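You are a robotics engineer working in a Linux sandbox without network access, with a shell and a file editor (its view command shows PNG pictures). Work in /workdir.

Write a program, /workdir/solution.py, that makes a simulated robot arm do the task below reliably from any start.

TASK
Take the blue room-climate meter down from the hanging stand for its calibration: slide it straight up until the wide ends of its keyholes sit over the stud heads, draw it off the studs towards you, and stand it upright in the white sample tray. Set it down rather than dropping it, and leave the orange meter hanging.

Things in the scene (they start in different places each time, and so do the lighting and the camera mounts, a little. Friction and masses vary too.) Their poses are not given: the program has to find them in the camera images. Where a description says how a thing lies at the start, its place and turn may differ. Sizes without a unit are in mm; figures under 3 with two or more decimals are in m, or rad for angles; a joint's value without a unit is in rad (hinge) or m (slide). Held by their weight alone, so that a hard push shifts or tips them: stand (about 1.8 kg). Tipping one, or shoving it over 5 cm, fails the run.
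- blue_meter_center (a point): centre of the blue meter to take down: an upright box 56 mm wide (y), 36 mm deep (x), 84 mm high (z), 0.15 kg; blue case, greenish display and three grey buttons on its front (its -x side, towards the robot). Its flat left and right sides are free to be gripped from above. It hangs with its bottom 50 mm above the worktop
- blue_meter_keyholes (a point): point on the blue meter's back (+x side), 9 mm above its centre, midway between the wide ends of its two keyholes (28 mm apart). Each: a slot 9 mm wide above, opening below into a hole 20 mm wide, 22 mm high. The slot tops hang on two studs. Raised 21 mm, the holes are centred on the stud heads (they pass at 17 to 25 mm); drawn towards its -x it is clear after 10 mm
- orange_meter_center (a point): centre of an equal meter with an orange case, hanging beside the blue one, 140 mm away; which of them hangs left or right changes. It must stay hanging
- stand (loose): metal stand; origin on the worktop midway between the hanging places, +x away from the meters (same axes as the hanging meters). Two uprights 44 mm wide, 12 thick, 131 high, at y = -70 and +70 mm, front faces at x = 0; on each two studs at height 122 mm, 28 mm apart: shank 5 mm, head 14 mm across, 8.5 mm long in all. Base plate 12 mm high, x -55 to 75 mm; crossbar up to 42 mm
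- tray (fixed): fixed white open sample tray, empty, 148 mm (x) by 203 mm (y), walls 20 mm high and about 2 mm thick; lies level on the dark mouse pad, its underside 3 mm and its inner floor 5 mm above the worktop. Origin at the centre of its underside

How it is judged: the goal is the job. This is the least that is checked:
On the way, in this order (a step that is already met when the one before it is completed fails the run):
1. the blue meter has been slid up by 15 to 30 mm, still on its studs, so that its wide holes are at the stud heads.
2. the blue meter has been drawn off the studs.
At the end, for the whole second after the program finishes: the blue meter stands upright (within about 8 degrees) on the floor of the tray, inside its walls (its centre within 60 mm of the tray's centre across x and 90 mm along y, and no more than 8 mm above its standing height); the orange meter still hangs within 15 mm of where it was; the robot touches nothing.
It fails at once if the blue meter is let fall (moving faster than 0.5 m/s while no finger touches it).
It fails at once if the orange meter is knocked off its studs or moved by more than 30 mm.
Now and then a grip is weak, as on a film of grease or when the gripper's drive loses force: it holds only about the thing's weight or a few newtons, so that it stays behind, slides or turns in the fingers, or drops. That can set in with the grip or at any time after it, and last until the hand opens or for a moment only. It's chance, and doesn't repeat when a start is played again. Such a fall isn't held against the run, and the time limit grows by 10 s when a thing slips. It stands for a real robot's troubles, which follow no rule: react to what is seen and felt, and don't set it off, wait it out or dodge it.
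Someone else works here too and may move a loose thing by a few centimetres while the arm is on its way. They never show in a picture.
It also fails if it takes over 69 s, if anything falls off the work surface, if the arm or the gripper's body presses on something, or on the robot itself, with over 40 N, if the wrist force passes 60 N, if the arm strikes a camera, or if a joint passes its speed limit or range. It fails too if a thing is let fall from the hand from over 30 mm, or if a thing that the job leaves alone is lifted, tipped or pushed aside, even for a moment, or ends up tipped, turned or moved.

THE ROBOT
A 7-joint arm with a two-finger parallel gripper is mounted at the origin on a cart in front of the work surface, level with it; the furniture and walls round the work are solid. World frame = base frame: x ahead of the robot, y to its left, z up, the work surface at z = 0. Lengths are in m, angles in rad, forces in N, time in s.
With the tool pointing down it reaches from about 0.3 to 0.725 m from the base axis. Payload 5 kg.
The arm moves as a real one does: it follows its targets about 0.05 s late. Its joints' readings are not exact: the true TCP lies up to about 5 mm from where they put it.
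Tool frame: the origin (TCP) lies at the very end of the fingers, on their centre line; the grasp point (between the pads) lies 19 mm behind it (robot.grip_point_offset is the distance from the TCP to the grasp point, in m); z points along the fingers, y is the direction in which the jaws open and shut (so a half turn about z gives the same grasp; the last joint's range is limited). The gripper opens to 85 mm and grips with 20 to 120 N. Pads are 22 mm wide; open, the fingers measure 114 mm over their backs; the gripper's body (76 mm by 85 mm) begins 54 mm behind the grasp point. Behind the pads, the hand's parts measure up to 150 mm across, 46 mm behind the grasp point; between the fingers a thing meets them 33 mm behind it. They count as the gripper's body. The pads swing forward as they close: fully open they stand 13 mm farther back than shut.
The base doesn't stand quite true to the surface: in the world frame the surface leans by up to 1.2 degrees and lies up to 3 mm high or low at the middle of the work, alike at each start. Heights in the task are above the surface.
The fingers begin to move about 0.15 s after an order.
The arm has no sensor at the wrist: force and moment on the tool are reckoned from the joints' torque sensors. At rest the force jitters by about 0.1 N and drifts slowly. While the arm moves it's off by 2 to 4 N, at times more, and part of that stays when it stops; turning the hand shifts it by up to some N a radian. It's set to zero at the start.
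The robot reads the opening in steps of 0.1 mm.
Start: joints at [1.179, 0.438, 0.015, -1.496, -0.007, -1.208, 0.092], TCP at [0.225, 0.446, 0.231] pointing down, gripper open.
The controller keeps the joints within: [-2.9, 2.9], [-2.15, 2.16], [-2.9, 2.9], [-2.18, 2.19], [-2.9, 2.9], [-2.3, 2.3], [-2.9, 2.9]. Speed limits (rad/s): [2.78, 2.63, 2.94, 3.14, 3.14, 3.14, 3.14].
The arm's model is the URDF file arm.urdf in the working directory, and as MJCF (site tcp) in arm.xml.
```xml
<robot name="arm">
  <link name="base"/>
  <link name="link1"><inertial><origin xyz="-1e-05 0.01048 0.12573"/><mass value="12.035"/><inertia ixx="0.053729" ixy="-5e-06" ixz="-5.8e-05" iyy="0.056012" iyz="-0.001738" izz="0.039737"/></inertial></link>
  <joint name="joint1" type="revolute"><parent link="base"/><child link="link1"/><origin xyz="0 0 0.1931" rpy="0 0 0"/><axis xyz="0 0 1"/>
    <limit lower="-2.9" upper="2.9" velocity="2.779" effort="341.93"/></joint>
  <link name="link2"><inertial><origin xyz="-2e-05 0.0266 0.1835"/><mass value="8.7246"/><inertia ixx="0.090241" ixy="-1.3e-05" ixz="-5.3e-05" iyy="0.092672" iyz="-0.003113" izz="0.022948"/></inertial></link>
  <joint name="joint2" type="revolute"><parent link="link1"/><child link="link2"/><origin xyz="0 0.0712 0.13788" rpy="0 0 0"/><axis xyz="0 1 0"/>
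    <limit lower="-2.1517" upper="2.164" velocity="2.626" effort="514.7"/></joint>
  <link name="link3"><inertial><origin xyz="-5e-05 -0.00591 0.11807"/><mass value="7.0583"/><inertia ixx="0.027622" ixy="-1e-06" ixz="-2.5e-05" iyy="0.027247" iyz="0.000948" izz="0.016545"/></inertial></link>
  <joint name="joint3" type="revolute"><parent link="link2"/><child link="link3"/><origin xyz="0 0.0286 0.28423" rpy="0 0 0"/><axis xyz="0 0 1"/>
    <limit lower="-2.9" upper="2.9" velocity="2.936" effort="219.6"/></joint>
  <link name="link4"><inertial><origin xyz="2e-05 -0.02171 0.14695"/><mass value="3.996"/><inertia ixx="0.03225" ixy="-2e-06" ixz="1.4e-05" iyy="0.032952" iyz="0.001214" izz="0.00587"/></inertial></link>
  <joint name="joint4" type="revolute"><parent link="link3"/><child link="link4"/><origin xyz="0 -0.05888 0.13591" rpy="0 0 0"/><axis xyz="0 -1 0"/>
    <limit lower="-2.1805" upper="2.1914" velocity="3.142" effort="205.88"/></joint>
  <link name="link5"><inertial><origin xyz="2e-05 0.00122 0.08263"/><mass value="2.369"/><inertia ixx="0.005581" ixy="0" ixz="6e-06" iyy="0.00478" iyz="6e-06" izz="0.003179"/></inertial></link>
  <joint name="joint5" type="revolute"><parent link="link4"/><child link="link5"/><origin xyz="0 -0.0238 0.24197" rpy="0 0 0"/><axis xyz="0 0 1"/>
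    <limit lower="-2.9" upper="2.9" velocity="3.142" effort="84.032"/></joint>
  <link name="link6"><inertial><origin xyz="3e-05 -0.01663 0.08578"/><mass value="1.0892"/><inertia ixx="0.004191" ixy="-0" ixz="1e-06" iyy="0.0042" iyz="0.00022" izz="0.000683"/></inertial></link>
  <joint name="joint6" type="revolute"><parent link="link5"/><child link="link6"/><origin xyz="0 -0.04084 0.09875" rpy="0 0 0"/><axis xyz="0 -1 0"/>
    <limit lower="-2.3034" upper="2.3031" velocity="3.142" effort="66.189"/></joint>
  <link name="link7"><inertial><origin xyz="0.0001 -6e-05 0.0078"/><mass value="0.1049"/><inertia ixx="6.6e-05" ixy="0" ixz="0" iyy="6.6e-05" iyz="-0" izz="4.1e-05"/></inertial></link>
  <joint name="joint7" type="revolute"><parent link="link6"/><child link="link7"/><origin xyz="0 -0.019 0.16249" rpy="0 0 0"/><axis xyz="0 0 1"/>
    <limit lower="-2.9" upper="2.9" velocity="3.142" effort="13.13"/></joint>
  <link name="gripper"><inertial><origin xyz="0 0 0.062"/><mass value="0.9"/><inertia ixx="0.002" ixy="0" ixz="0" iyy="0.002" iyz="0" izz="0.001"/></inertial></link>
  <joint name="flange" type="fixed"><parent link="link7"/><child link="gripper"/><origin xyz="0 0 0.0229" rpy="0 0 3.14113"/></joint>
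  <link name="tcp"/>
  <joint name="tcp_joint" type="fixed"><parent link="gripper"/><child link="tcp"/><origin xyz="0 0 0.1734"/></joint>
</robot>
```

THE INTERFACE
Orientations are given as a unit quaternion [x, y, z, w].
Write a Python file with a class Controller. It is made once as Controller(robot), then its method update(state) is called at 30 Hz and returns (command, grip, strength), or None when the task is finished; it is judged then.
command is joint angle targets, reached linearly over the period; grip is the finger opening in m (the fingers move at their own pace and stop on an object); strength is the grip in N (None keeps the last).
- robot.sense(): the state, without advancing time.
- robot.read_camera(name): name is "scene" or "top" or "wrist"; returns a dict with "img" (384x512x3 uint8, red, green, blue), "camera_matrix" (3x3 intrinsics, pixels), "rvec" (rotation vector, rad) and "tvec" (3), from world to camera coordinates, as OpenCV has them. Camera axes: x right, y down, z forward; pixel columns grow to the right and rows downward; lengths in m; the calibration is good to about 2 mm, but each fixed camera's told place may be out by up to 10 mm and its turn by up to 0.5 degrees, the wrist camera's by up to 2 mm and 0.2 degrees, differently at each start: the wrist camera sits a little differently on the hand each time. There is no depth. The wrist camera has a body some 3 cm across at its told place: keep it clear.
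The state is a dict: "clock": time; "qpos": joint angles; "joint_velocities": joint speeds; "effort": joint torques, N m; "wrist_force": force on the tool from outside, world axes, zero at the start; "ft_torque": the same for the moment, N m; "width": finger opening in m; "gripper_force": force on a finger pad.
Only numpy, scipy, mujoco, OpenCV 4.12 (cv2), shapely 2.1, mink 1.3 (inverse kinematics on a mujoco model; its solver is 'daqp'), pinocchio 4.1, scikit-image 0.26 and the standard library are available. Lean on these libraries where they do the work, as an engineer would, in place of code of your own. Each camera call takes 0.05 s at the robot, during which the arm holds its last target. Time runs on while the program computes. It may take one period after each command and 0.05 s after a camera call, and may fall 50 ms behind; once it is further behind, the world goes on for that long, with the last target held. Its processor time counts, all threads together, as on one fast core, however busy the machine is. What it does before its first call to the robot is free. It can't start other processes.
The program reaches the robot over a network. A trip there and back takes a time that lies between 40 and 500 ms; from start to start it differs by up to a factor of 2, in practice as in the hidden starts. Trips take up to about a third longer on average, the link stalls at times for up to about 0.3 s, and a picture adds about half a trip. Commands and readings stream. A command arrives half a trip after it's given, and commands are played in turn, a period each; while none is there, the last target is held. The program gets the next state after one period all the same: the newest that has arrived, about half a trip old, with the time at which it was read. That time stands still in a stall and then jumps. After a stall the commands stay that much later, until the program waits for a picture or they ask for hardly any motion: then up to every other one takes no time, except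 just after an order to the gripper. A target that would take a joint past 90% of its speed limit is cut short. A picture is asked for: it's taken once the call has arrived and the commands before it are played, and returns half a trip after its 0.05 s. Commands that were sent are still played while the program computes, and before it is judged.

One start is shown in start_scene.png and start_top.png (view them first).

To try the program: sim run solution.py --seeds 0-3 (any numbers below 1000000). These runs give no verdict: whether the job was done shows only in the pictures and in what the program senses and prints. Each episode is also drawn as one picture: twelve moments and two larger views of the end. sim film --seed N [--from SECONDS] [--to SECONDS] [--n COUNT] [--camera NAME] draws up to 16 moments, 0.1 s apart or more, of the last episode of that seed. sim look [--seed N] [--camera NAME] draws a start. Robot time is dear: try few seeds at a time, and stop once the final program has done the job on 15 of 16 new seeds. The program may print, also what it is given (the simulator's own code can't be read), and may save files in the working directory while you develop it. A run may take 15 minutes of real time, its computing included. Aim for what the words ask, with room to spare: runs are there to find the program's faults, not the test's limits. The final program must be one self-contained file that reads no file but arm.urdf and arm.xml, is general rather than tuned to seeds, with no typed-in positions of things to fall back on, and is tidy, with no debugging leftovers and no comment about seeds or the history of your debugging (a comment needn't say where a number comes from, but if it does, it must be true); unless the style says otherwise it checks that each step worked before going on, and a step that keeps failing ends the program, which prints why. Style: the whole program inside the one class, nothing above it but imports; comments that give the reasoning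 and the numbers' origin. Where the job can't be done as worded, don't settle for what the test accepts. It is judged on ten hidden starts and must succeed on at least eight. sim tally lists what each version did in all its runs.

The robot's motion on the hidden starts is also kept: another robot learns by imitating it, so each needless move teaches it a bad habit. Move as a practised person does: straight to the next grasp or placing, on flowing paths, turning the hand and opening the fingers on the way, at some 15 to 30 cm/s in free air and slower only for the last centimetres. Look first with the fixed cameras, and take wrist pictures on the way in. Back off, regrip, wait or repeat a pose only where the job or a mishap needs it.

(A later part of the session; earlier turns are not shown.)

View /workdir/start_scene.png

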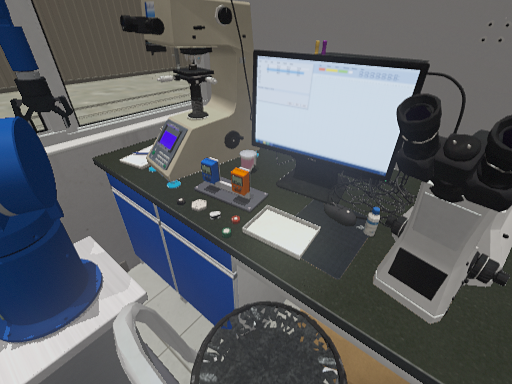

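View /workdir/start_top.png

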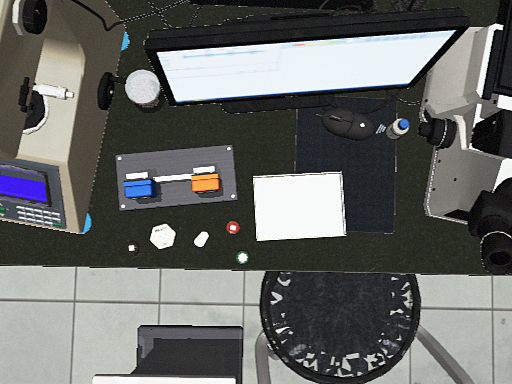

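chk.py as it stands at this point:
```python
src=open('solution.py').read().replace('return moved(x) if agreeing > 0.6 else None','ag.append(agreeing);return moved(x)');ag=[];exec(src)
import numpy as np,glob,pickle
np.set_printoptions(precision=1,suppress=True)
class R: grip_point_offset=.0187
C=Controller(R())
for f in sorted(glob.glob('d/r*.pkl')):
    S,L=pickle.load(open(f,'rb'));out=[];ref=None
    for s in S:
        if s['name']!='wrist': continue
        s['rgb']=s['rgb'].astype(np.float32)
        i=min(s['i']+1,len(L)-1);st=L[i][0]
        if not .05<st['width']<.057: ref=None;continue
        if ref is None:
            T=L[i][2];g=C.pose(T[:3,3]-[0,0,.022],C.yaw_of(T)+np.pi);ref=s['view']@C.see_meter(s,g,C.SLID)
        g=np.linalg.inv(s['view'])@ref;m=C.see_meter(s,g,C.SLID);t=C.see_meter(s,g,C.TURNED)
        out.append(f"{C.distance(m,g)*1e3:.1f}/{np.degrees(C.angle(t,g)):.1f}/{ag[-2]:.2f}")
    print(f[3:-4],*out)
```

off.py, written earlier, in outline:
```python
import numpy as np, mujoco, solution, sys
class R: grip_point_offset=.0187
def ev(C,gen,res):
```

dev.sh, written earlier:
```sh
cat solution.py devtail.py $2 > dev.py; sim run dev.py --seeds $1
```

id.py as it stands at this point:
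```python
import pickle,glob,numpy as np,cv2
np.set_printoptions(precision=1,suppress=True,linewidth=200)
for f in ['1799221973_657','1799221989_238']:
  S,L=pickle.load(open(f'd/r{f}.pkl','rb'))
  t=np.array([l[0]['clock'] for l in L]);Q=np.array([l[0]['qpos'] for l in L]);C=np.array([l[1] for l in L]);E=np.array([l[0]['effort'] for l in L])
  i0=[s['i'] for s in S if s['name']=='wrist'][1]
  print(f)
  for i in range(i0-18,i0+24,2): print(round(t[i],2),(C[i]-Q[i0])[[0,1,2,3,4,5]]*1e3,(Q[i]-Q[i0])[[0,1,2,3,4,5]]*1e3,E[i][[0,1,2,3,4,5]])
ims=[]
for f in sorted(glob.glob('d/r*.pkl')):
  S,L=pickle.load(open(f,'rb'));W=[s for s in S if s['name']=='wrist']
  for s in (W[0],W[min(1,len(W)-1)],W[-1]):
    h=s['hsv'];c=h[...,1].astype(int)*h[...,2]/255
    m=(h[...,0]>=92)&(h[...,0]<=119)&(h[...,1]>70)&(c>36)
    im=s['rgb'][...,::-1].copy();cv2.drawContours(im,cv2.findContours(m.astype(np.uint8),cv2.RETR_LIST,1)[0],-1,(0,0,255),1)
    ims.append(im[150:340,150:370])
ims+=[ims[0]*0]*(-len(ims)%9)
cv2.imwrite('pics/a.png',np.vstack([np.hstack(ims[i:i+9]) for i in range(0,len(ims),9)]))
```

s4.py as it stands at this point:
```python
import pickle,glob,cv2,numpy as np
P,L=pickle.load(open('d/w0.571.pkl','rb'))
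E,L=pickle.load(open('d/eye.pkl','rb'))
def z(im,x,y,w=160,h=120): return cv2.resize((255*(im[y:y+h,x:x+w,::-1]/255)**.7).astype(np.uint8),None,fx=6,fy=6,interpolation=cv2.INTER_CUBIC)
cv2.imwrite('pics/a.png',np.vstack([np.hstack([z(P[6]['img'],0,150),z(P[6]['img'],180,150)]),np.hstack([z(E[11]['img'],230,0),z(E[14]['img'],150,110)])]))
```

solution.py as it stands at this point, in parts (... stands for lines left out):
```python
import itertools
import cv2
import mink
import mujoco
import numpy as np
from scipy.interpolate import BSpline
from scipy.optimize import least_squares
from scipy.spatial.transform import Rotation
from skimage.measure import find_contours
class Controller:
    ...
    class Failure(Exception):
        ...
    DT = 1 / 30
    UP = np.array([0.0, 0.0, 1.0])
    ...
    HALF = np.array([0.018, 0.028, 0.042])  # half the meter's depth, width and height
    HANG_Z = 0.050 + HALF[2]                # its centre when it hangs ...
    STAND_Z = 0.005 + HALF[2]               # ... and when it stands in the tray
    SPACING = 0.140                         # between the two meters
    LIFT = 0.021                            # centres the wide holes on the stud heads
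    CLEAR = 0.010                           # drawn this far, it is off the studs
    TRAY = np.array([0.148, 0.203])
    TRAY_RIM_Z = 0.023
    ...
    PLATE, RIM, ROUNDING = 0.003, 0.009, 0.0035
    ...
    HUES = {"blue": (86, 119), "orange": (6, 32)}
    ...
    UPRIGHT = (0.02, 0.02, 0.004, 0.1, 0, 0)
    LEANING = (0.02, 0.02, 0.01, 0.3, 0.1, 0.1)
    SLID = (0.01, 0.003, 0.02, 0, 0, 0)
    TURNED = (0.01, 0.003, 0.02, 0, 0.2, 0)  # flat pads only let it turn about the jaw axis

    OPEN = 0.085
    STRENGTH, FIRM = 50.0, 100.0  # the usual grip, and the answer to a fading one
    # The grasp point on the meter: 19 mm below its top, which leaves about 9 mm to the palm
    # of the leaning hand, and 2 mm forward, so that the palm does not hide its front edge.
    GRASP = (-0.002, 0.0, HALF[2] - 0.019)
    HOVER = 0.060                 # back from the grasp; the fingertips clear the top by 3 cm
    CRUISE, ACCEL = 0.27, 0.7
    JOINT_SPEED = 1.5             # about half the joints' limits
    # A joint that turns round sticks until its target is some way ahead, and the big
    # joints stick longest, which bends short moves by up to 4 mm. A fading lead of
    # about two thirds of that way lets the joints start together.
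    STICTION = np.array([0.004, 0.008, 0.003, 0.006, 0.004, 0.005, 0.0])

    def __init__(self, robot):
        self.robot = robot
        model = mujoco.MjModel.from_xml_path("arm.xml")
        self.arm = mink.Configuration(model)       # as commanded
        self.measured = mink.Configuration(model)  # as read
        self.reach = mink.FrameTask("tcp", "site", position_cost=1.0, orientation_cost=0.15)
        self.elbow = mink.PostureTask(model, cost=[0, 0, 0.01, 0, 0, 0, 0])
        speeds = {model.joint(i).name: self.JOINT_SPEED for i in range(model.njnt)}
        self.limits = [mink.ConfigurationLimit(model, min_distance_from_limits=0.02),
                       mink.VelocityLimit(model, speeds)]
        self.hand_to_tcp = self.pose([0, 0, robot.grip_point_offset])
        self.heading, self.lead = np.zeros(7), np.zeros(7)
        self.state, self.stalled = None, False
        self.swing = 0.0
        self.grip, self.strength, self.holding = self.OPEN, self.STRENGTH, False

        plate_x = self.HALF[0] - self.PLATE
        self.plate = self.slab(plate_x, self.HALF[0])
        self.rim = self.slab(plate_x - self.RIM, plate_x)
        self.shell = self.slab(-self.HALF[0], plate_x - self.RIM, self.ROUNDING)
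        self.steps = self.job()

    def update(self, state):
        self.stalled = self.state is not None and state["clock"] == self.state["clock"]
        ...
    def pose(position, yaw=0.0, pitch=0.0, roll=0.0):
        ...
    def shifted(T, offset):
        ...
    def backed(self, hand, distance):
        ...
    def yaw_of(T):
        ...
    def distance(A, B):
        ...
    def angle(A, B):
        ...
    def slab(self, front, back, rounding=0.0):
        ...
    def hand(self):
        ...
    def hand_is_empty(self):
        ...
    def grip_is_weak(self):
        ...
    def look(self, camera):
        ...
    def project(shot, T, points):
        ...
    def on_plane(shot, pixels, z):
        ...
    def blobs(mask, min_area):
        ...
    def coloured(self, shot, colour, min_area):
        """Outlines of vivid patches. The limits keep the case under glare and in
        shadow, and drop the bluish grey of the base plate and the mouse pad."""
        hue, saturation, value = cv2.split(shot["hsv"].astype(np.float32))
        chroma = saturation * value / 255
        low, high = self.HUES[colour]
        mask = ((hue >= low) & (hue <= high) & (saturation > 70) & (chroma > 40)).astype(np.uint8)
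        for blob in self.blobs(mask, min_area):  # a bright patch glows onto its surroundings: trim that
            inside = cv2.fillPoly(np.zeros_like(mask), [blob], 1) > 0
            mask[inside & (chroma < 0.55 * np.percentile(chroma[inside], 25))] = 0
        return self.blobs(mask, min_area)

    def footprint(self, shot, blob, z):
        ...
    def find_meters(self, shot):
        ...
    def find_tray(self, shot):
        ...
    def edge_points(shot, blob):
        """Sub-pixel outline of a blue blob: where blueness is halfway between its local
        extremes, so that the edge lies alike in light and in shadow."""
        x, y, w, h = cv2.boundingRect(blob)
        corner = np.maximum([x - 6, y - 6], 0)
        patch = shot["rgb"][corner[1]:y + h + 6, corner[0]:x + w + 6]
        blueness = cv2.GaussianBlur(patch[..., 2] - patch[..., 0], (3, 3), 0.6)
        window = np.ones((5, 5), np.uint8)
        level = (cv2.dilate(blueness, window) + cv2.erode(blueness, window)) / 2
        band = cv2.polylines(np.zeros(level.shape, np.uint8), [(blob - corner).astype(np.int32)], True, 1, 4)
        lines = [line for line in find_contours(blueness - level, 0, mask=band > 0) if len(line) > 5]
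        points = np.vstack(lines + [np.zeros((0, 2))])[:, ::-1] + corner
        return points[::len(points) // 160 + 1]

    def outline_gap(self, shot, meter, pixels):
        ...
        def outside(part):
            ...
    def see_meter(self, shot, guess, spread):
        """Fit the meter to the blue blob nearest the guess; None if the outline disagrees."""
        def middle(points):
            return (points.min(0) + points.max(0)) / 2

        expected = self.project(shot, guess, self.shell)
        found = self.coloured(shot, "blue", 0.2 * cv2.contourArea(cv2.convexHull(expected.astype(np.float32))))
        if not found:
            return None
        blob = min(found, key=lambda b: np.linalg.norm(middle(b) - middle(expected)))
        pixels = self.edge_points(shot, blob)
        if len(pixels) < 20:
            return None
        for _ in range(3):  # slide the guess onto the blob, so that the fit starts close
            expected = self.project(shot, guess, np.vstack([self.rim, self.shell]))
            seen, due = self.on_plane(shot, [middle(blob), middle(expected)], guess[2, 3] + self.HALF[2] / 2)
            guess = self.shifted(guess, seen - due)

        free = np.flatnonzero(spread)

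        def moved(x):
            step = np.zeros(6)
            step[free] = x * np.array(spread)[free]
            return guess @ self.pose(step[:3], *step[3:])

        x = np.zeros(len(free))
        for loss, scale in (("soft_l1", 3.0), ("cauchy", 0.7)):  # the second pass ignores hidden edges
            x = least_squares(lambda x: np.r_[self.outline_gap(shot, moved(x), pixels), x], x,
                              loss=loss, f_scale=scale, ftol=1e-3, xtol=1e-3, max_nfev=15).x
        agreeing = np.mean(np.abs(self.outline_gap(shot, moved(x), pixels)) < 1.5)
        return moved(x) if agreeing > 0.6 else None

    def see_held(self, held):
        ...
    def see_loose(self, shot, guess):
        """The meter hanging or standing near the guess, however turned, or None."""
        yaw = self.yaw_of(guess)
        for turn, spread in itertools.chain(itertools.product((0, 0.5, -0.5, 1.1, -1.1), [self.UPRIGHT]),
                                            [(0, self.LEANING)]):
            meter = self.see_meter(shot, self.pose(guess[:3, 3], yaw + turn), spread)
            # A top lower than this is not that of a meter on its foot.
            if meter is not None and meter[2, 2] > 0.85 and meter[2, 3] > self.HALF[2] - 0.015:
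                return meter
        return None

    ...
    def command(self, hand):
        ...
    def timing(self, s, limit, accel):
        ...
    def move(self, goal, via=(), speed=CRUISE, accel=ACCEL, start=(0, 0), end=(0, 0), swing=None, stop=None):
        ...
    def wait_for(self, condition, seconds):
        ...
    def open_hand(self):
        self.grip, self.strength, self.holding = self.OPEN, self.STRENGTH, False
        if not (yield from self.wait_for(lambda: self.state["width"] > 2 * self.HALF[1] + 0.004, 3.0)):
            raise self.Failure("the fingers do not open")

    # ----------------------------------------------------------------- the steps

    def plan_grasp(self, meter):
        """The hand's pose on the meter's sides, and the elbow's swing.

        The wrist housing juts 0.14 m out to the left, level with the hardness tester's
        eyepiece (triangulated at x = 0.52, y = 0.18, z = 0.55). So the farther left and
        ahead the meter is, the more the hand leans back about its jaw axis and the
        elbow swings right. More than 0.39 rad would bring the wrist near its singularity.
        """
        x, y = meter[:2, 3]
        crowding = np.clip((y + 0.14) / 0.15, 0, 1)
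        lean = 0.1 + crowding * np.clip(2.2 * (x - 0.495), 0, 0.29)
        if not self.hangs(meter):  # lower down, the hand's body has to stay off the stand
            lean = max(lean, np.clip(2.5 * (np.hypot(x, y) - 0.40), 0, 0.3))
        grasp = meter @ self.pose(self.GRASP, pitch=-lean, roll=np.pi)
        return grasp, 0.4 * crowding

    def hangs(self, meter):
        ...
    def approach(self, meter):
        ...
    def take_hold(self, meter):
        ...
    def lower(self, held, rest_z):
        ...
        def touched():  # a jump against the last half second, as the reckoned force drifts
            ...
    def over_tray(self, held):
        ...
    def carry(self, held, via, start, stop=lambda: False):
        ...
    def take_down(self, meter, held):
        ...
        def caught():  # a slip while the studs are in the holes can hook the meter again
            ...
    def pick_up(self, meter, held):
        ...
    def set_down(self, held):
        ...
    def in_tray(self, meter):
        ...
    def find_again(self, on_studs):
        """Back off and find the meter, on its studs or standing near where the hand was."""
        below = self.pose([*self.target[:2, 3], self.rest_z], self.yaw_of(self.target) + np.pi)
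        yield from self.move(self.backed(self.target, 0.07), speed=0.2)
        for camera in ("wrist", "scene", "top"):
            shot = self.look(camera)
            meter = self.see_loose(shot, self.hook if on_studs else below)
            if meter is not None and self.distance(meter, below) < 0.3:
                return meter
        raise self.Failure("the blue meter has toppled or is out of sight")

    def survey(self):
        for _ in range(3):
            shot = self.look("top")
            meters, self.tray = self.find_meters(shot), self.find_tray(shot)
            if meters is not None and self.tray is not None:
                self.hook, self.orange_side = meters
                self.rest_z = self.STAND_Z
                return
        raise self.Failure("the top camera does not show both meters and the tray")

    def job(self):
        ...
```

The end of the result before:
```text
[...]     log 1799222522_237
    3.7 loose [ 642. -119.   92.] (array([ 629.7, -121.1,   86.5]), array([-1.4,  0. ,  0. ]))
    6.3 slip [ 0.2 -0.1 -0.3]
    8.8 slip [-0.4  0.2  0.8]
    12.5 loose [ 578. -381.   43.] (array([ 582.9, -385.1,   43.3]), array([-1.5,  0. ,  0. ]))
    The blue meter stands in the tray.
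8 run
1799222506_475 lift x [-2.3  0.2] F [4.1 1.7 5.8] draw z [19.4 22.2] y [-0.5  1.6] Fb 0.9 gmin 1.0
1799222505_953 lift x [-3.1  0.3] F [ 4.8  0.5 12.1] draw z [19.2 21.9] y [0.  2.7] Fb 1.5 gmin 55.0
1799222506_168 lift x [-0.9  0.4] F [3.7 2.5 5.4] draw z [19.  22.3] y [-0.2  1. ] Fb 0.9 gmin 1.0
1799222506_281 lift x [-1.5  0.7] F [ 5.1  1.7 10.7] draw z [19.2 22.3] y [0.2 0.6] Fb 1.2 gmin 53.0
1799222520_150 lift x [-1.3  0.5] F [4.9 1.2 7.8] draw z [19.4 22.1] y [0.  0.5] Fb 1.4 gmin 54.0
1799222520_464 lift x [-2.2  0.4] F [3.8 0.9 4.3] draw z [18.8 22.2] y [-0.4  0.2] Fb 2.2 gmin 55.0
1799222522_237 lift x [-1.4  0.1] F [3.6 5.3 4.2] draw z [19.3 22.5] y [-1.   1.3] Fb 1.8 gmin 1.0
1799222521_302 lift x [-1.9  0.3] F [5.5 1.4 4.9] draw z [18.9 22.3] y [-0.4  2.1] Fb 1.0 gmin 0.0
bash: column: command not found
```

```bash
cd /workdir; python chk.py | grep -e 989_135 -e 334_513; cat > t_snag.py <<'E'
_B2=Controller
class Controller(_B2):
    n=0
    def sag(s):
        T=s.target.copy(); s.holding=False
        yield from s.move(s.shifted(T,-.0205*s.UP),speed=.015); yield from s.wait_for(lambda:False,.4); yield from s.open_hand()
        yield from s.move(s.shifted(T,-.013*s.UP),speed=.02); yield from s.wait_for(lambda:False,.6); s.grip=0; yield from s.wait_for(lambda:False,1)
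        yield from s.move(T,speed=.03); yield from s.wait_for(lambda:False,.6); s.holding=True
    def carry(s,held,via,start,stop=lambda:False):
        s.n+=1
        if s.n==1: yield from s.sag()
        r=yield from super().carry(held,via,start,stop)
        print('carry',r,s.state['clock'],(s.target-s.hook)[:3,3].round(3)); return r
    def survey(s):
        super().survey(); print(s.find_meters(s.look('top'))[0][:3,3])
E
sh dev.sh 25-26 t_snag.py | grep -v -e printed
```

```text
1799221989_135 0.0/1.7/0.62 0.5/1.4/0.94 0.2/2.2/0.96
1799222334_513 0.0/6.6/0.65 0.5/6.3/0.64 0.4/6.6/0.61 0.0/7.0/0.62 0.5/7.0/0.62 0.6/7.2/0.63 0.0/5.1/0.67 0.1/5.0/0.68 0.6/5.1/0.65 0.0/3.6/0.82 0.2/3.4/0.83 0.1/3.4/0.82 1.0/2.8/0.92
seed 25: ran (20.03 s)
  peaks (forces smoothed over 0.04 s; joint_speed as a share of its limit): {'wrist_N': 7.3, 'joint_speed': 0.34}
    log 1799222571_342
    [ 0.53839701 -0.04363     0.092     ]
    3.4 loose [538. -44.  92.] (array([546.4, -38.3,  86.8]), array([-4.4,  0. ,  0. ]))
    6.0 slip [0.  0.  0.1]
    carry False 12.0667 [-0.012  0.001  0.044]
    12.3 slip [-2.1  0.   9. ]
    The meter slipped while being drawn; raising it to the holes again.
    carry True 15.4 [ 0.023 -0.386  0.022]
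    15.6 slip [-0.4  0.2  0.8]
    18.7 loose [ 570. -424.   42.] (array([ 573.9, -424.8,   42.4]), array([-7.8,  0. ,  0. ]))
    The blue meter stands in the tray.
seed 26: ran (24.41 s)
  peaks (forces smoothed over 0.04 s; joint_speed as a share of its limit): {'wrist_N': 34.09, 'joint_speed': 0.28}
    log 1799222571_47
    [ 0.55391371 -0.14209834  0.092     ]
    3.8 loose [ 554. -142.   92.] (array([ 563.6, -145.3,   88.2]), array([7.4, 0. , 0. ]))
    6.5 slip [-0.2 -0.   4. ]
    The meter did not come up as it should; hanging it back.
    10.9 slip [ 0.   0.  -0.1]
    carry False 17.0167 [-0.016 -0.001  0.042]
    17.3 slip [-1.4 -0.1  9. ]
    The meter slipped while being drawn; raising it to the holes again.
    carry True 19.725 [-0.014 -0.226  0.02 ]
    20.0 slip [-0.2 -0.   0.2]
    23.0 loose [ 550. -371.   42.] (array([ 554.8, -372.4,   43.1]), array([-7.2,  0. ,  0. ]))
    The blue meter stands in the tray.
seed 25 drawn, picture: /workdir/pics/film_51_25.png
seed 26 drawn, picture: /workdir/pics/film_51_26.png
2 run
```

```bash
cd /workdir; cat > v.py <<'E'
import solution,numpy as np,pickle,cv2
class R: grip_point_offset=.0187
C=solution.Controller(R());ims=[]
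for f in ('1799221989_135','1799222334_513'):
    S,L=pickle.load(open(f'd/r{f}.pkl','rb'));s=S[2];im=cv2.resize(s['rgb'][200:340,160:360,::-1],None,fx=5,fy=5,interpolation=cv2.INTER_NEAREST);s['rgb']=s['rgb'].astype(np.float32)
    b=max(C.coloured(s,'blue',2000),key=cv2.contourArea);p=C.edge_points(s,b)
    T=L[s['i']+1][2];m=C.see_meter(s,C.pose(T[:3,3]-[0,0,.022],C.yaw_of(T)+np.pi),C.SLID);g=C.outline_gap(s,m,p) if m is not None else p[:,0]*0+9
    for q,e in zip(p,g): cv2.circle(im,tuple(((q-[160,200]+.5)*5).astype(int)),3,(0,255,0) if abs(e)<1.5 else (0,0,255),-1)
    ims.append(im)
cv2.imwrite('pics/a.png',np.hstack(ims))
E
python v.py
```

View /workdir/pics/a.png

View /workdir/pics/film_51_25.png

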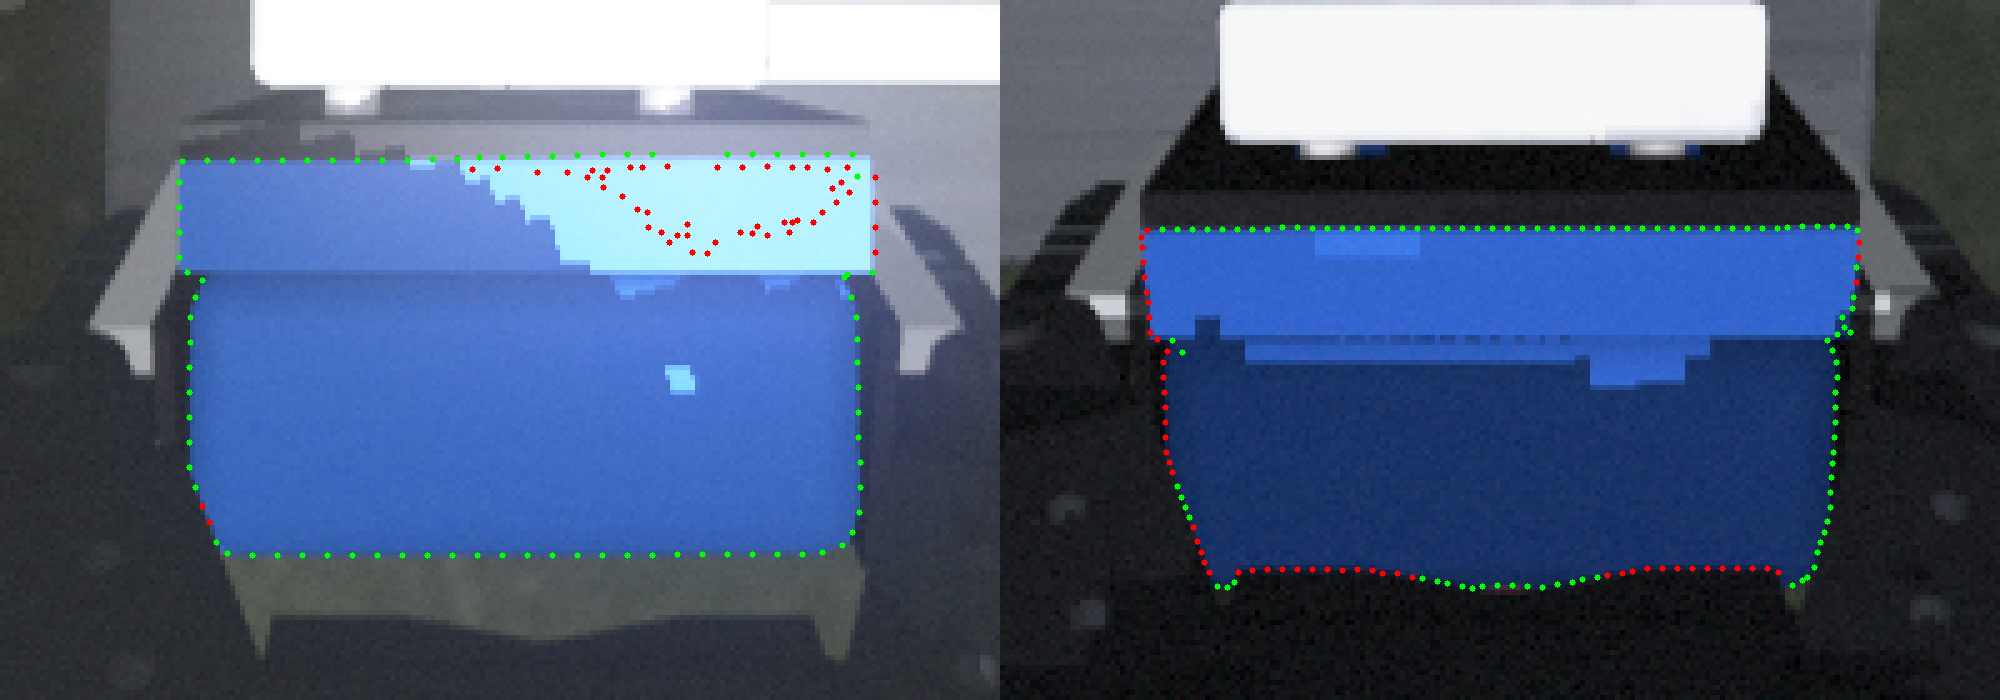

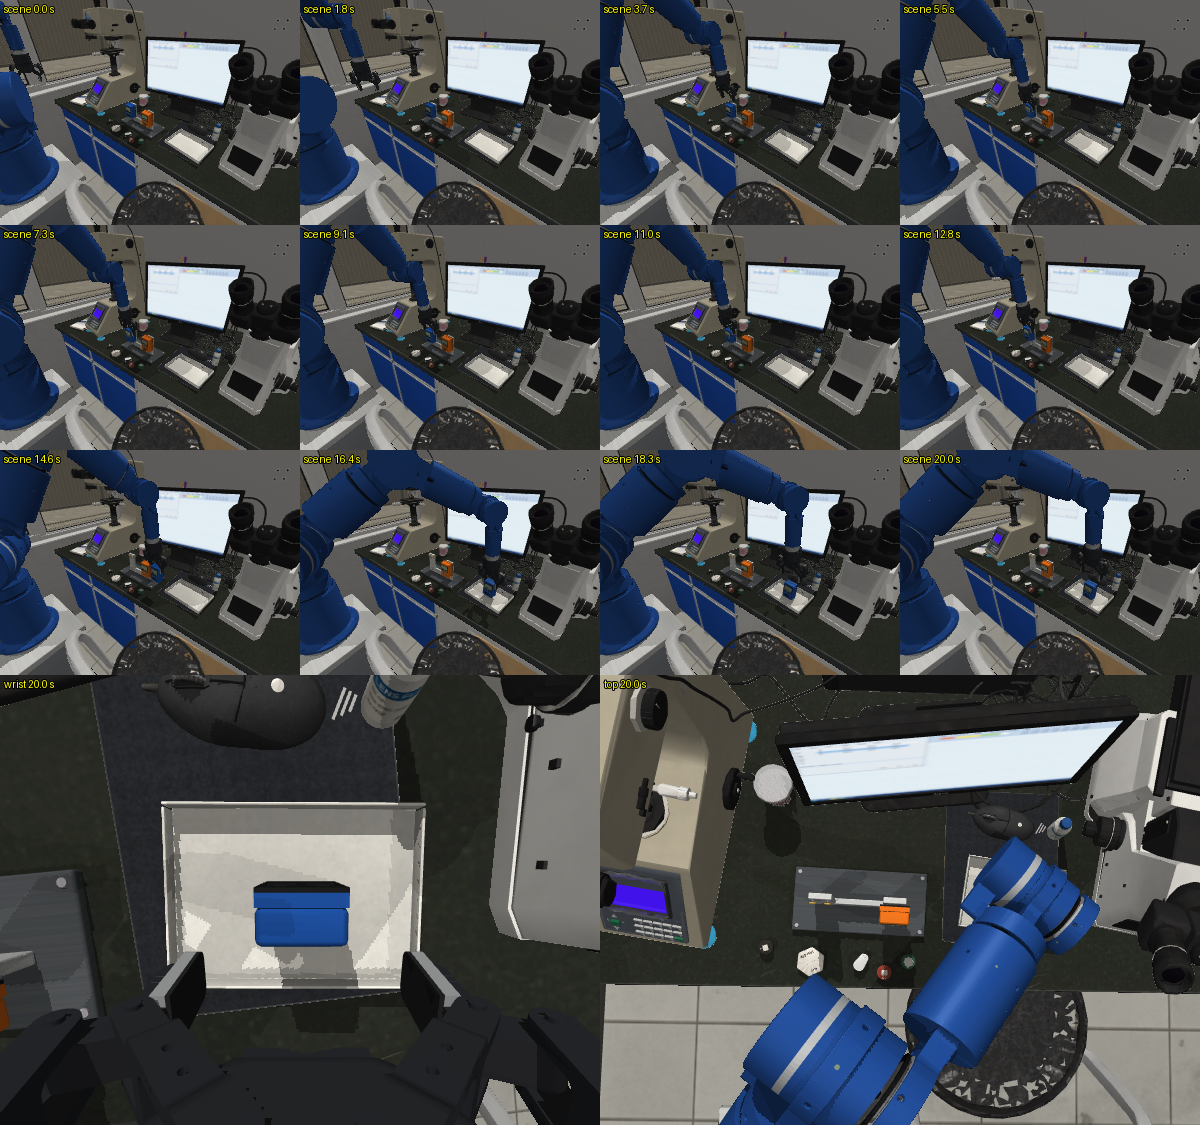

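```bash
cd /workdir; python - <<'E'
s=open('solution.py').read()
s=s.replace('''        mask = ((hue >= low) & (hue <= high) & (saturation > 70) & (chroma > 40)).astype(np.uint8)
''','''        clipped = value > 240  # highlights lose their saturation
        mask = ((hue >= low) & (hue <= high) & (chroma > 40) & ((saturation > 70) | clipped)).astype(np.uint8)
''').replace("mask[inside & (chroma <","mask[inside & ~clipped & (chroma <")
s=s.replace('''        level = (cv2.dilate(blueness, window) + cv2.erode(blueness, window)) / 2
        band = cv2.polylines(np.zeros(level.shape, np.uint8), [(blob - corner).astype(np.int32)], True, 1, 4)
        lines = [line for line in find_contours(blueness - level, 0, mask=band > 0) if len(line) > 5]
''','''        most, least = cv2.dilate(blueness, window), cv2.erode(blueness, window)
        band = cv2.polylines(np.zeros(most.shape, np.uint8), [(blob - corner).astype(np.int32)], True, 1, 4)
        lines = find_contours(blueness - (most + least) / 2, 0, mask=(band > 0) & (most - least > 15))
        lines = [line for line in lines if len(line) > 5]
''')
s=s.replace("        return moved(x) if agreeing > 0.6 else None\n","        gripped = spread in (self.SLID, self.TURNED)  # then the hand may cover a third of the outline\n        return moved(x) if agreeing > (0.45 if gripped else 0.6) else None\n")
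s=s.replace('''        lean = 0.1 + crowding * np.clip(2.2 * (x - 0.495), 0, 0.29)
''','''        for_tester = crowding * 2.2 * (x - 0.495)
        for_monitor = 3 * (x - 0.61)  # keeps the wrist camera off its screen, at x = 0.75
        lean = 0.1 + np.clip(max(for_tester, for_monitor), 0, 0.29)
''')
s=s.replace('''        below = self.pose([*self.target[:2, 3], self.rest_z], self.yaw_of(self.target) + np.pi)
''','''        yaw = self.yaw_of(self.target) + np.pi  # the hand's y axis is opposite to the meter's
        below = self.pose([*self.target[:2, 3], self.rest_z], yaw)
''')
s=s.replace('''        for turn, spread in itertools.chain(itertools.product((0, 0.5, -0.5, 1.1, -1.1), [self.UPRIGHT]),
                                            [(0, self.LEANING)]):
''','''        for turn, spread in [(turn, self.UPRIGHT) for turn in (0, 0.5, -0.5, 1.1, -1.1)] + [(0, self.LEANING)]:
''')
s=s.replace('''        self.grip, self.strength, self.holding = self.OPEN, self.STRENGTH, False

        plate_x''','''        self.grip, self.strength, self.holding = self.OPEN, self.STRENGTH, False
        self.target = None          # the hand as commanded
        self.hook = None            # the blue meter's pose on its studs
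        self.orange_side = None
        self.tray = None
        self.rest_z = self.STAND_Z  # the meter's centre when it stands in the tray
        self.hand_in_camera = None
        self.free_force = None      # the wrist force just before the fingers close

        plate_x''').replace("                self.rest_z = self.STAND_Z\n                return","                return")
s=s.replace("    CRUISE, ACCEL = 0.27, 0.7\n","    CRUISE, ACCEL = 0.27, 0.7     # m/s and m/s^2 in free air\n").replace("# about half the joints' limits","# rad/s, about half the joints' limits")
open('solution.py','w').write(s)
t=open('chk.py').read().replace("return moved(x) if agreeing > 0.6 else None","return moved(x) if agreeing > (0.45 if gripped else 0.6) else None")
open('chk.py','w').write(t)
E
python chk.py | awk '{print $1,$2,$3,$4}' | paste - - ; python - <<'E'
import solution,numpy as np,glob,pickle,cv2,time
class R: grip_point_offset=.0187
C=solution.Controller(R());bad=0;n=0
for f in sorted(glob.glob('d/r*.pkl')):
    S,L=pickle.load(open(f,'rb'))
    for s in S: s['rgb']=s['rgb'].astype(np.float32)
    m,side=C.find_meters(S[0]);tr=C.find_tray(S[0]);W=[s for s in S if s['name']=='wrist'];m2=C.see_loose(W[0],m);m3=C.see_loose(W[-1],C.pose([*tr[:2,3],.043],C.yaw_of(tr)));n+=1
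    if m2 is None or m3 is None: print('bad',f,m2 is None)
print(n)
E
```

```text
1799221613_129 0.0/2.2/0.93 0.1/2.2/0.94 0.3/3.3/0.92	1799221613_781 0.0/1.1/0.99 0.0/1.2/0.99 0.4/1.4/0.99
1799221613_887 0.0/1.3/0.96 0.0/1.3/0.96 0.3/2.1/0.94	1799221845_179   
1799221845_860 0.0/1.2/0.93 0.1/1.1/0.93 0.5/1.8/0.92	1799221845_878 0.0/0.6/0.92 0.0/0.9/0.93 0.5/2.2/0.92
1799221845_939 0.0/1.2/0.93 0.3/1.6/0.85 1.0/2.9/0.89	1799221849_131 0.0/0.3/0.97 0.0/0.1/0.94 0.8/1.7/0.79
1799221856_257 0.0/2.6/0.85 5.3/0.9/1.00 0.0/2.3/0.88	1799221856_569 0.0/2.4/0.90 0.0/2.3/0.90 0.1/2.4/0.88
1799221857_647 0.0/1.2/0.90 0.0/1.1/0.89 0.5/1.6/0.90	1799221973_330 0.0/2.7/0.80 0.3/2.5/0.81 0.1/2.5/0.83
1799221973_446 0.0/2.5/0.82 2.1/2.5/0.86 0.0/2.3/0.83	1799221973_657 0.0/1.5/0.95 0.0/1.4/0.93 0.3/1.8/0.94
1799221973_919 0.0/2.7/0.87 0.2/2.6/0.92 4.7/2.0/1.00	1799221986_991 0.0/1.1/0.89 0.3/1.4/0.96 0.5/1.9/0.91
1799221989_135 0.0/1.6/0.91 0.0/1.4/0.94 0.6/2.2/0.96	1799221989_238 0.0/1.6/0.97 0.2/1.4/0.97 0.1/1.6/0.97
1799221999_625 0.0/2.4/0.86 0.1/2.4/0.91 0.1/2.4/0.90	1799222253_153 0.0/0.9/0.97 0.3/0.6/0.95 0.0/0.7/0.93
1799222253_499 0.0/2.0/0.91 0.0/2.2/0.90 0.0/2.6/0.83	1799222253_636 0.0/1.2/0.96 0.1/1.4/0.92 0.5/2.6/0.90
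1799222254_2 0.0/1.3/0.99 0.0/0.0/0.90 0.0/0.1/0.91	1799222267_18 0.0/2.6/0.78 0.1/2.1/0.78 0.1/2.7/0.90
1799222267_925 0.0/1.2/0.92 0.0/1.3/0.91 0.5/2.1/0.90	1799222334_513 0.0/6.6/0.65 0.5/6.4/0.65 0.4/6.6/0.61
1799222334_889 0.0/1.0/0.97 0.0/1.1/0.99 0.4/2.1/0.97	1799222379_490 0.0/1.1/0.93 0.0/1.0/0.93 0.0/0.5/0.94
1799222379_922 0.0/2.3/0.85 0.1/2.3/0.87 0.0/0.2/0.97	1799222452_54 0.0/6.5/0.65  
1799222505_953 0.0/2.5/0.87 0.1/2.6/0.90 0.2/2.5/0.88	1799222506_168 0.0/2.1/0.90 0.1/2.0/0.88 0.0/2.1/0.89
1799222506_281 0.0/2.3/0.89 0.2/2.2/0.89 0.8/2.5/0.85	1799222506_475 0.0/1.9/1.00 0.1/1.6/1.00 0.0/1.7/0.99
1799222520_150 0.0/1.8/1.00 0.1/1.6/1.00 0.0/1.8/0.99	1799222520_464 0.0/2.6/0.82 0.3/2.4/0.88 0.6/2.8/0.86
1799222521_302 0.0/2.7/0.85 0.2/2.6/0.84 0.0/2.8/0.84	1799222522_237 0.0/1.9/0.89 0.3/1.8/0.90 0.4/2.3/0.86
1799222571_342 0.0/2.2/0.91 0.1/2.0/0.93 9.3/1.3/0.92	1799222571_47 0.0/1.5/1.00 4.1/2.2/0.91 0.0/2.6/0.92
40
```

```bash
cd /workdir; sim run solution.py --seeds 100-107 | grep -v -e printed; cat > mont.py <<'E'
import cv2,glob,sys,numpy as np
ims=[]
for s in range(int(sys.argv[1]),int(sys.argv[2])+1):
    im=cv2.imread(sorted(glob.glob(f'pics/film_*_{s}.png'))[-1]);b=cv2.resize(im[675:],None,fx=.8,fy=.8);cv2.putText(b,str(s),(380,40),0,1,(0,255,255),2);ims.append(b)
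cv2.imwrite('pics/a.png',np.vstack([np.hstack(ims[i:i+2]) for i in range(0,len(ims),2)]))
E
python mont.py 100 107
```

View /workdir/pics/a.png

```text
seed 100: ran (13.79 s)
  peaks (forces smoothed over 0.04 s; joint_speed as a share of its limit): {'wrist_N': 16.37, 'joint_speed': 0.27}
    The blue meter stands in the tray.
seed 101: ran (14.54 s)
  peaks (forces smoothed over 0.04 s; joint_speed as a share of its limit): {'wrist_N': 26.31, 'joint_speed': 0.47}
    The blue meter stands in the tray.
seed 102: ran (13.92 s)
  peaks (forces smoothed over 0.04 s; joint_speed as a share of its limit): {'wrist_N': 22.64, 'joint_speed': 0.48}
    The blue meter stands in the tray.
seed 103: ran (13.37 s)
  peaks (forces smoothed over 0.04 s; joint_speed as a share of its limit): {'wrist_N': 7.9, 'joint_speed': 0.28}
    The blue meter stands in the tray.
seed 104: ran (13.68 s)
  peaks (forces smoothed over 0.04 s; joint_speed as a share of its limit): {'wrist_N': 13.54, 'joint_speed': 0.29}
    The blue meter stands in the tray.
seed 105: ran (13.74 s)
  peaks (forces smoothed over 0.04 s; joint_speed as a share of its limit): {'wrist_N': 21.59, 'joint_speed': 0.31}
    The blue meter stands in the tray.
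seed 106: ran (14.07 s)
  peaks (forces smoothed over 0.04 s; joint_speed as a share of its limit): {'wrist_N': 26.56, 'joint_speed': 0.29}
    The blue meter stands in the tray.
seed 107: ran (14.1 s)
  peaks (forces smoothed over 0.04 s; joint_speed as a share of its limit): {'wrist_N': 13.35, 'joint_speed': 0.29}
    The blue meter stands in the tray.
seed 100 drawn, picture: /workdir/pics/film_59_100.png
seed 101 drawn, picture: /workdir/pics/film_59_101.png
seed 102 drawn, picture: /workdir/pics/film_59_102.png
seed 103 drawn, picture: /workdir/pics/film_59_103.png
seed 104 drawn, picture: /workdir/pics/film_59_104.png
seed 105 drawn, picture: /workdir/pics/film_59_105.png
seed 106 drawn, picture: /workdir/pics/film_59_106.png
seed 107 drawn, picture: /workdir/pics/film_59_107.png
8 run
```

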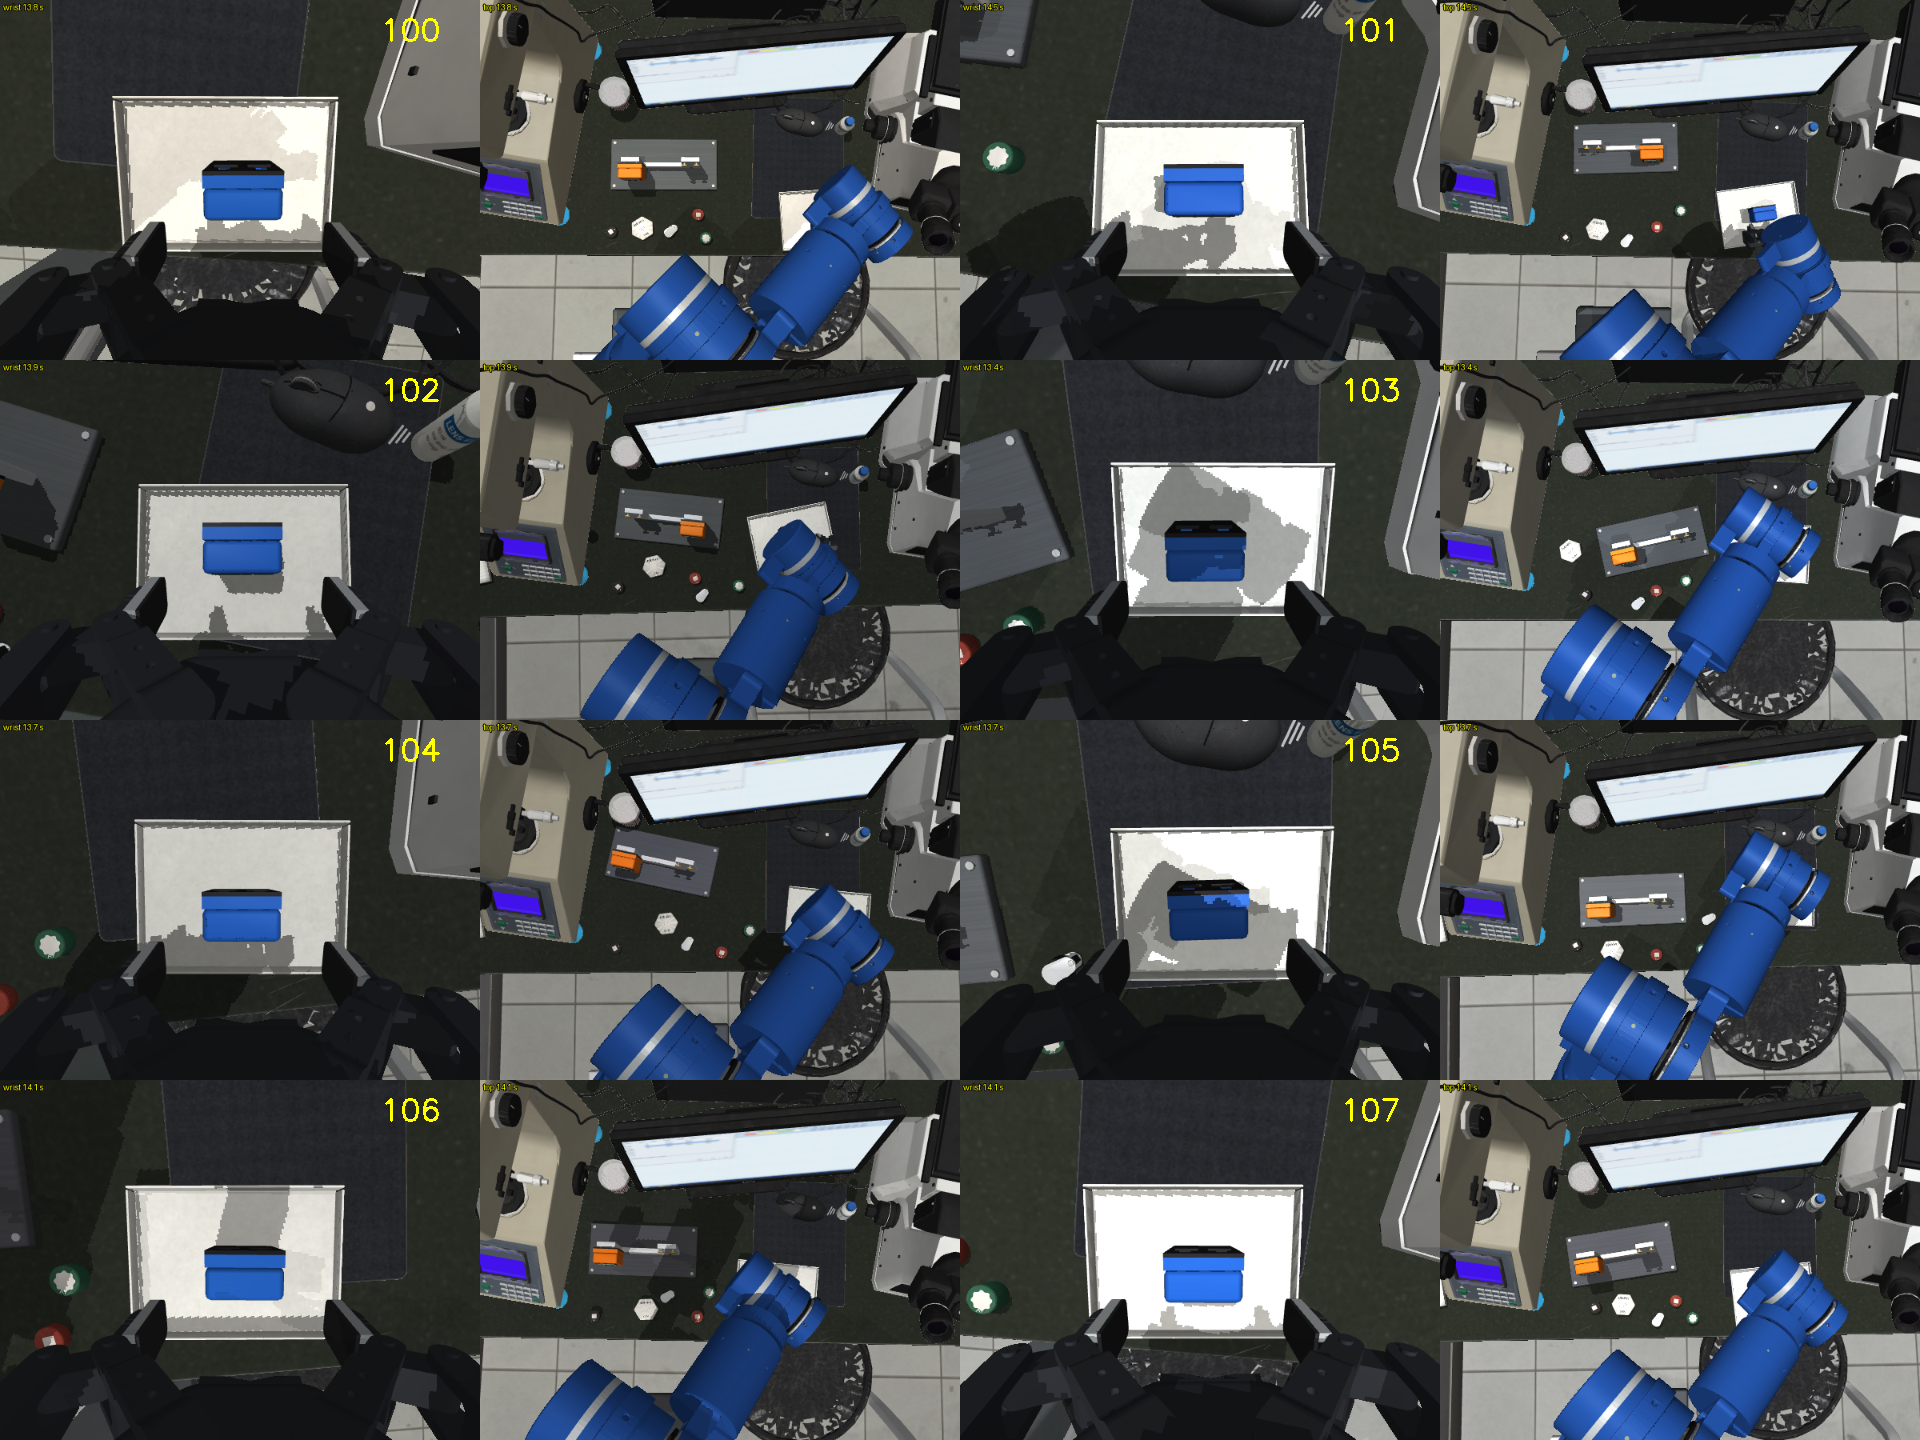

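```bash
cd /workdir; cat > off2.py <<'E'
from off import *
import itertools
for tx,ty,yaw,lean in itertools.product((.48,.54,.6),(-.47,),(-.2,.2),(.1,.39)):
    C=solution.Controller(R());C.arm.update(np.array([-.7,.7,0,-1.5,.3,-.8,-.8]));out=[]
    g=C.pose([tx,ty,.043],yaw)@C.pose(C.GRASP,pitch=-lean,roll=np.pi)
    for T in (C.shifted(g,.06*C.UP),g,C.backed(g,.07)):
        for _ in range(60): C.command(T)
        D.qpos[:]=C.arm.q;mujoco.mj_kinematics(m,D)
        out.append(min(mujoco.mj_geomDistance(m,D,m.geom(a).id,m.geom('mic').id,.2,None) for a in 'hfl'))
    print(tx,ty,yaw,lean,np.array(out)*1e3,C.arm.q[3].round(2))
E
python off2.py; sed -n 1,110p solution.py
```

```text
0.48 -0.47 -0.2 0.1 [26.18 27.78 26.06] -1.09
0.48 -0.47 -0.2 0.39 [58.41 70.4  74.  ] -1.45
0.48 -0.47 0.2 0.1 [13.06 13.29 10.45] -1.02
0.48 -0.47 0.2 0.39 [17.72 19.08 25.21] -1.23
0.54 -0.47 -0.2 0.1 [48.73 54.27 45.77] -0.85
0.54 -0.47 -0.2 0.39 [36.48 49.87 49.73] -1.31
0.54 -0.47 0.2 0.1 [38.01 42.8  32.76] -0.77
0.54 -0.47 0.2 0.39 [-12.81   8.81  -4.03] -1.08
0.6 -0.47 -0.2 0.1 [89.47 93.31 85.03] -0.5
0.6 -0.47 -0.2 0.39 [51.87 55.08 45.77] -1.13
0.6 -0.47 0.2 0.1 [81.32 84.53 75.17] -0.36
0.6 -0.47 0.2 0.39 [  3.05   8.82 -12.19] -0.88
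import itertools

import cv2
import mink
import mujoco
import numpy as np
from scipy.interpolate import BSpline
from scipy.optimize import least_squares
from scipy.spatial.transform import Rotation
from skimage.measure import find_contours


class Controller:
    """Takes the blue meter off its studs and stands it in the tray.

    The top camera finds the meters and the tray. The wrist camera then fits the
    meter's outline before the grip and after each step, so a moved stand or a slip
    is seen. The job is a generator that yields once per control period.

    Poses are 4x4 matrices. "hand" is the tool frame moved to the grasp point,
    "meter" has the task's axes (x to its back, z up), and "held" is the meter's
    pose in the hand.
    """

    class Failure(Exception):
        """The job cannot go on; the message says why."""

    DT = 1 / 30
    UP = np.array([0.0, 0.0, 1.0])

    # Sizes from the task description.
    HALF = np.array([0.018, 0.028, 0.042])  # half the meter's depth, width and height
    HANG_Z = 0.050 + HALF[2]                # its centre when it hangs ...
    STAND_Z = 0.005 + HALF[2]               # ... and when it stands in the tray
    SPACING = 0.140                         # between the two meters
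    LIFT = 0.021                            # centres the wide holes on the stud heads
    CLEAR = 0.010                           # drawn this far, it is off the studs
    TRAY = np.array([0.148, 0.203])
    TRAY_RIM_Z = 0.023

    # Read off wrist pictures: the case is a black back plate, a sharp-edged
    # coloured rim, and a coloured front shell with rounded edges.
    PLATE, RIM, ROUNDING = 0.003, 0.009, 0.0035
    # OpenCV hues. In full light blue clips towards cyan and orange towards yellow.
    HUES = {"blue": (86, 119), "orange": (6, 32)}
    # How far a fit is expected to move a guess: x, y, z, yaw, pitch, roll (0 = fixed).
    UPRIGHT = (0.02, 0.02, 0.004, 0.1, 0, 0)
    LEANING = (0.02, 0.02, 0.01, 0.3, 0.1, 0.1)
    SLID = (0.01, 0.003, 0.02, 0, 0, 0)
    TURNED = (0.01, 0.003, 0.02, 0, 0.2, 0)  # flat pads only let it turn about the jaw axis

    OPEN = 0.085
    STRENGTH, FIRM = 50.0, 100.0  # the usual grip, and the answer to a fading one
    # The grasp point on the meter: 19 mm below its top, which leaves about 9 mm to the palm
    # of the leaning hand, and 2 mm forward, so that the palm does not hide its front edge.
    GRASP = (-0.002, 0.0, HALF[2] - 0.019)
    HOVER = 0.060                 # back from the grasp; the fingertips clear the top by 3 cm
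    CRUISE, ACCEL = 0.27, 0.7     # m/s and m/s^2 in free air
    JOINT_SPEED = 1.5             # rad/s, about half the joints' limits
    # A joint that turns round sticks until its target is some way ahead, and the big
    # joints stick longest, which bends short moves by up to 4 mm. A fading lead of
    # about two thirds of that way lets the joints start together.
    STICTION = np.array([0.004, 0.008, 0.003, 0.006, 0.004, 0.005, 0.0])

    def __init__(self, robot):
        self.robot = robot
        model = mujoco.MjModel.from_xml_path("arm.xml")
        self.arm = mink.Configuration(model)       # as commanded
        self.measured = mink.Configuration(model)  # as read
        self.reach = mink.FrameTask("tcp", "site", position_cost=1.0, orientation_cost=0.15)
        self.elbow = mink.PostureTask(model, cost=[0, 0, 0.01, 0, 0, 0, 0])
        speeds = {model.joint(i).name: self.JOINT_SPEED for i in range(model.njnt)}
        self.limits = [mink.ConfigurationLimit(model, min_distance_from_limits=0.02),
                       mink.VelocityLimit(model, speeds)]
        self.hand_to_tcp = self.pose([0, 0, robot.grip_point_offset])
        self.heading, self.lead = np.zeros(7), np.zeros(7)
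        self.state, self.stalled = None, False
        self.swing = 0.0
        self.grip, self.strength, self.holding = self.OPEN, self.STRENGTH, False
        self.target = None          # the hand as commanded
        self.hook = None            # the blue meter's pose on its studs
        self.orange_side = None
        self.tray = None
        self.rest_z = self.STAND_Z  # the meter's centre when it stands in the tray
        self.hand_in_camera = None
        self.free_force = None      # the wrist force just before the fingers close

        plate_x = self.HALF[0] - self.PLATE
        self.plate = self.slab(plate_x, self.HALF[0])
        self.rim = self.slab(plate_x - self.RIM, plate_x)
        self.shell = self.slab(-self.HALF[0], plate_x - self.RIM, self.ROUNDING)
        self.steps = self.job()

    def update(self, state):
        self.stalled = self.state is not None and state["clock"] == self.state["clock"]
        self.state = state
        try:
            next(self.steps)
        except StopIteration:
            return None
        except self.Failure as why:
            print("Giving up:", why)
            return None
        if self.holding and self.grip_is_weak():
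            self.strength = self.FIRM
        self.lead *= 0.88  # gone in about half a second, as the servos take over
        return self.arm.q + self.lead, self.grip, self.strength

    # ------------------------------------------------------------------ geometry
```

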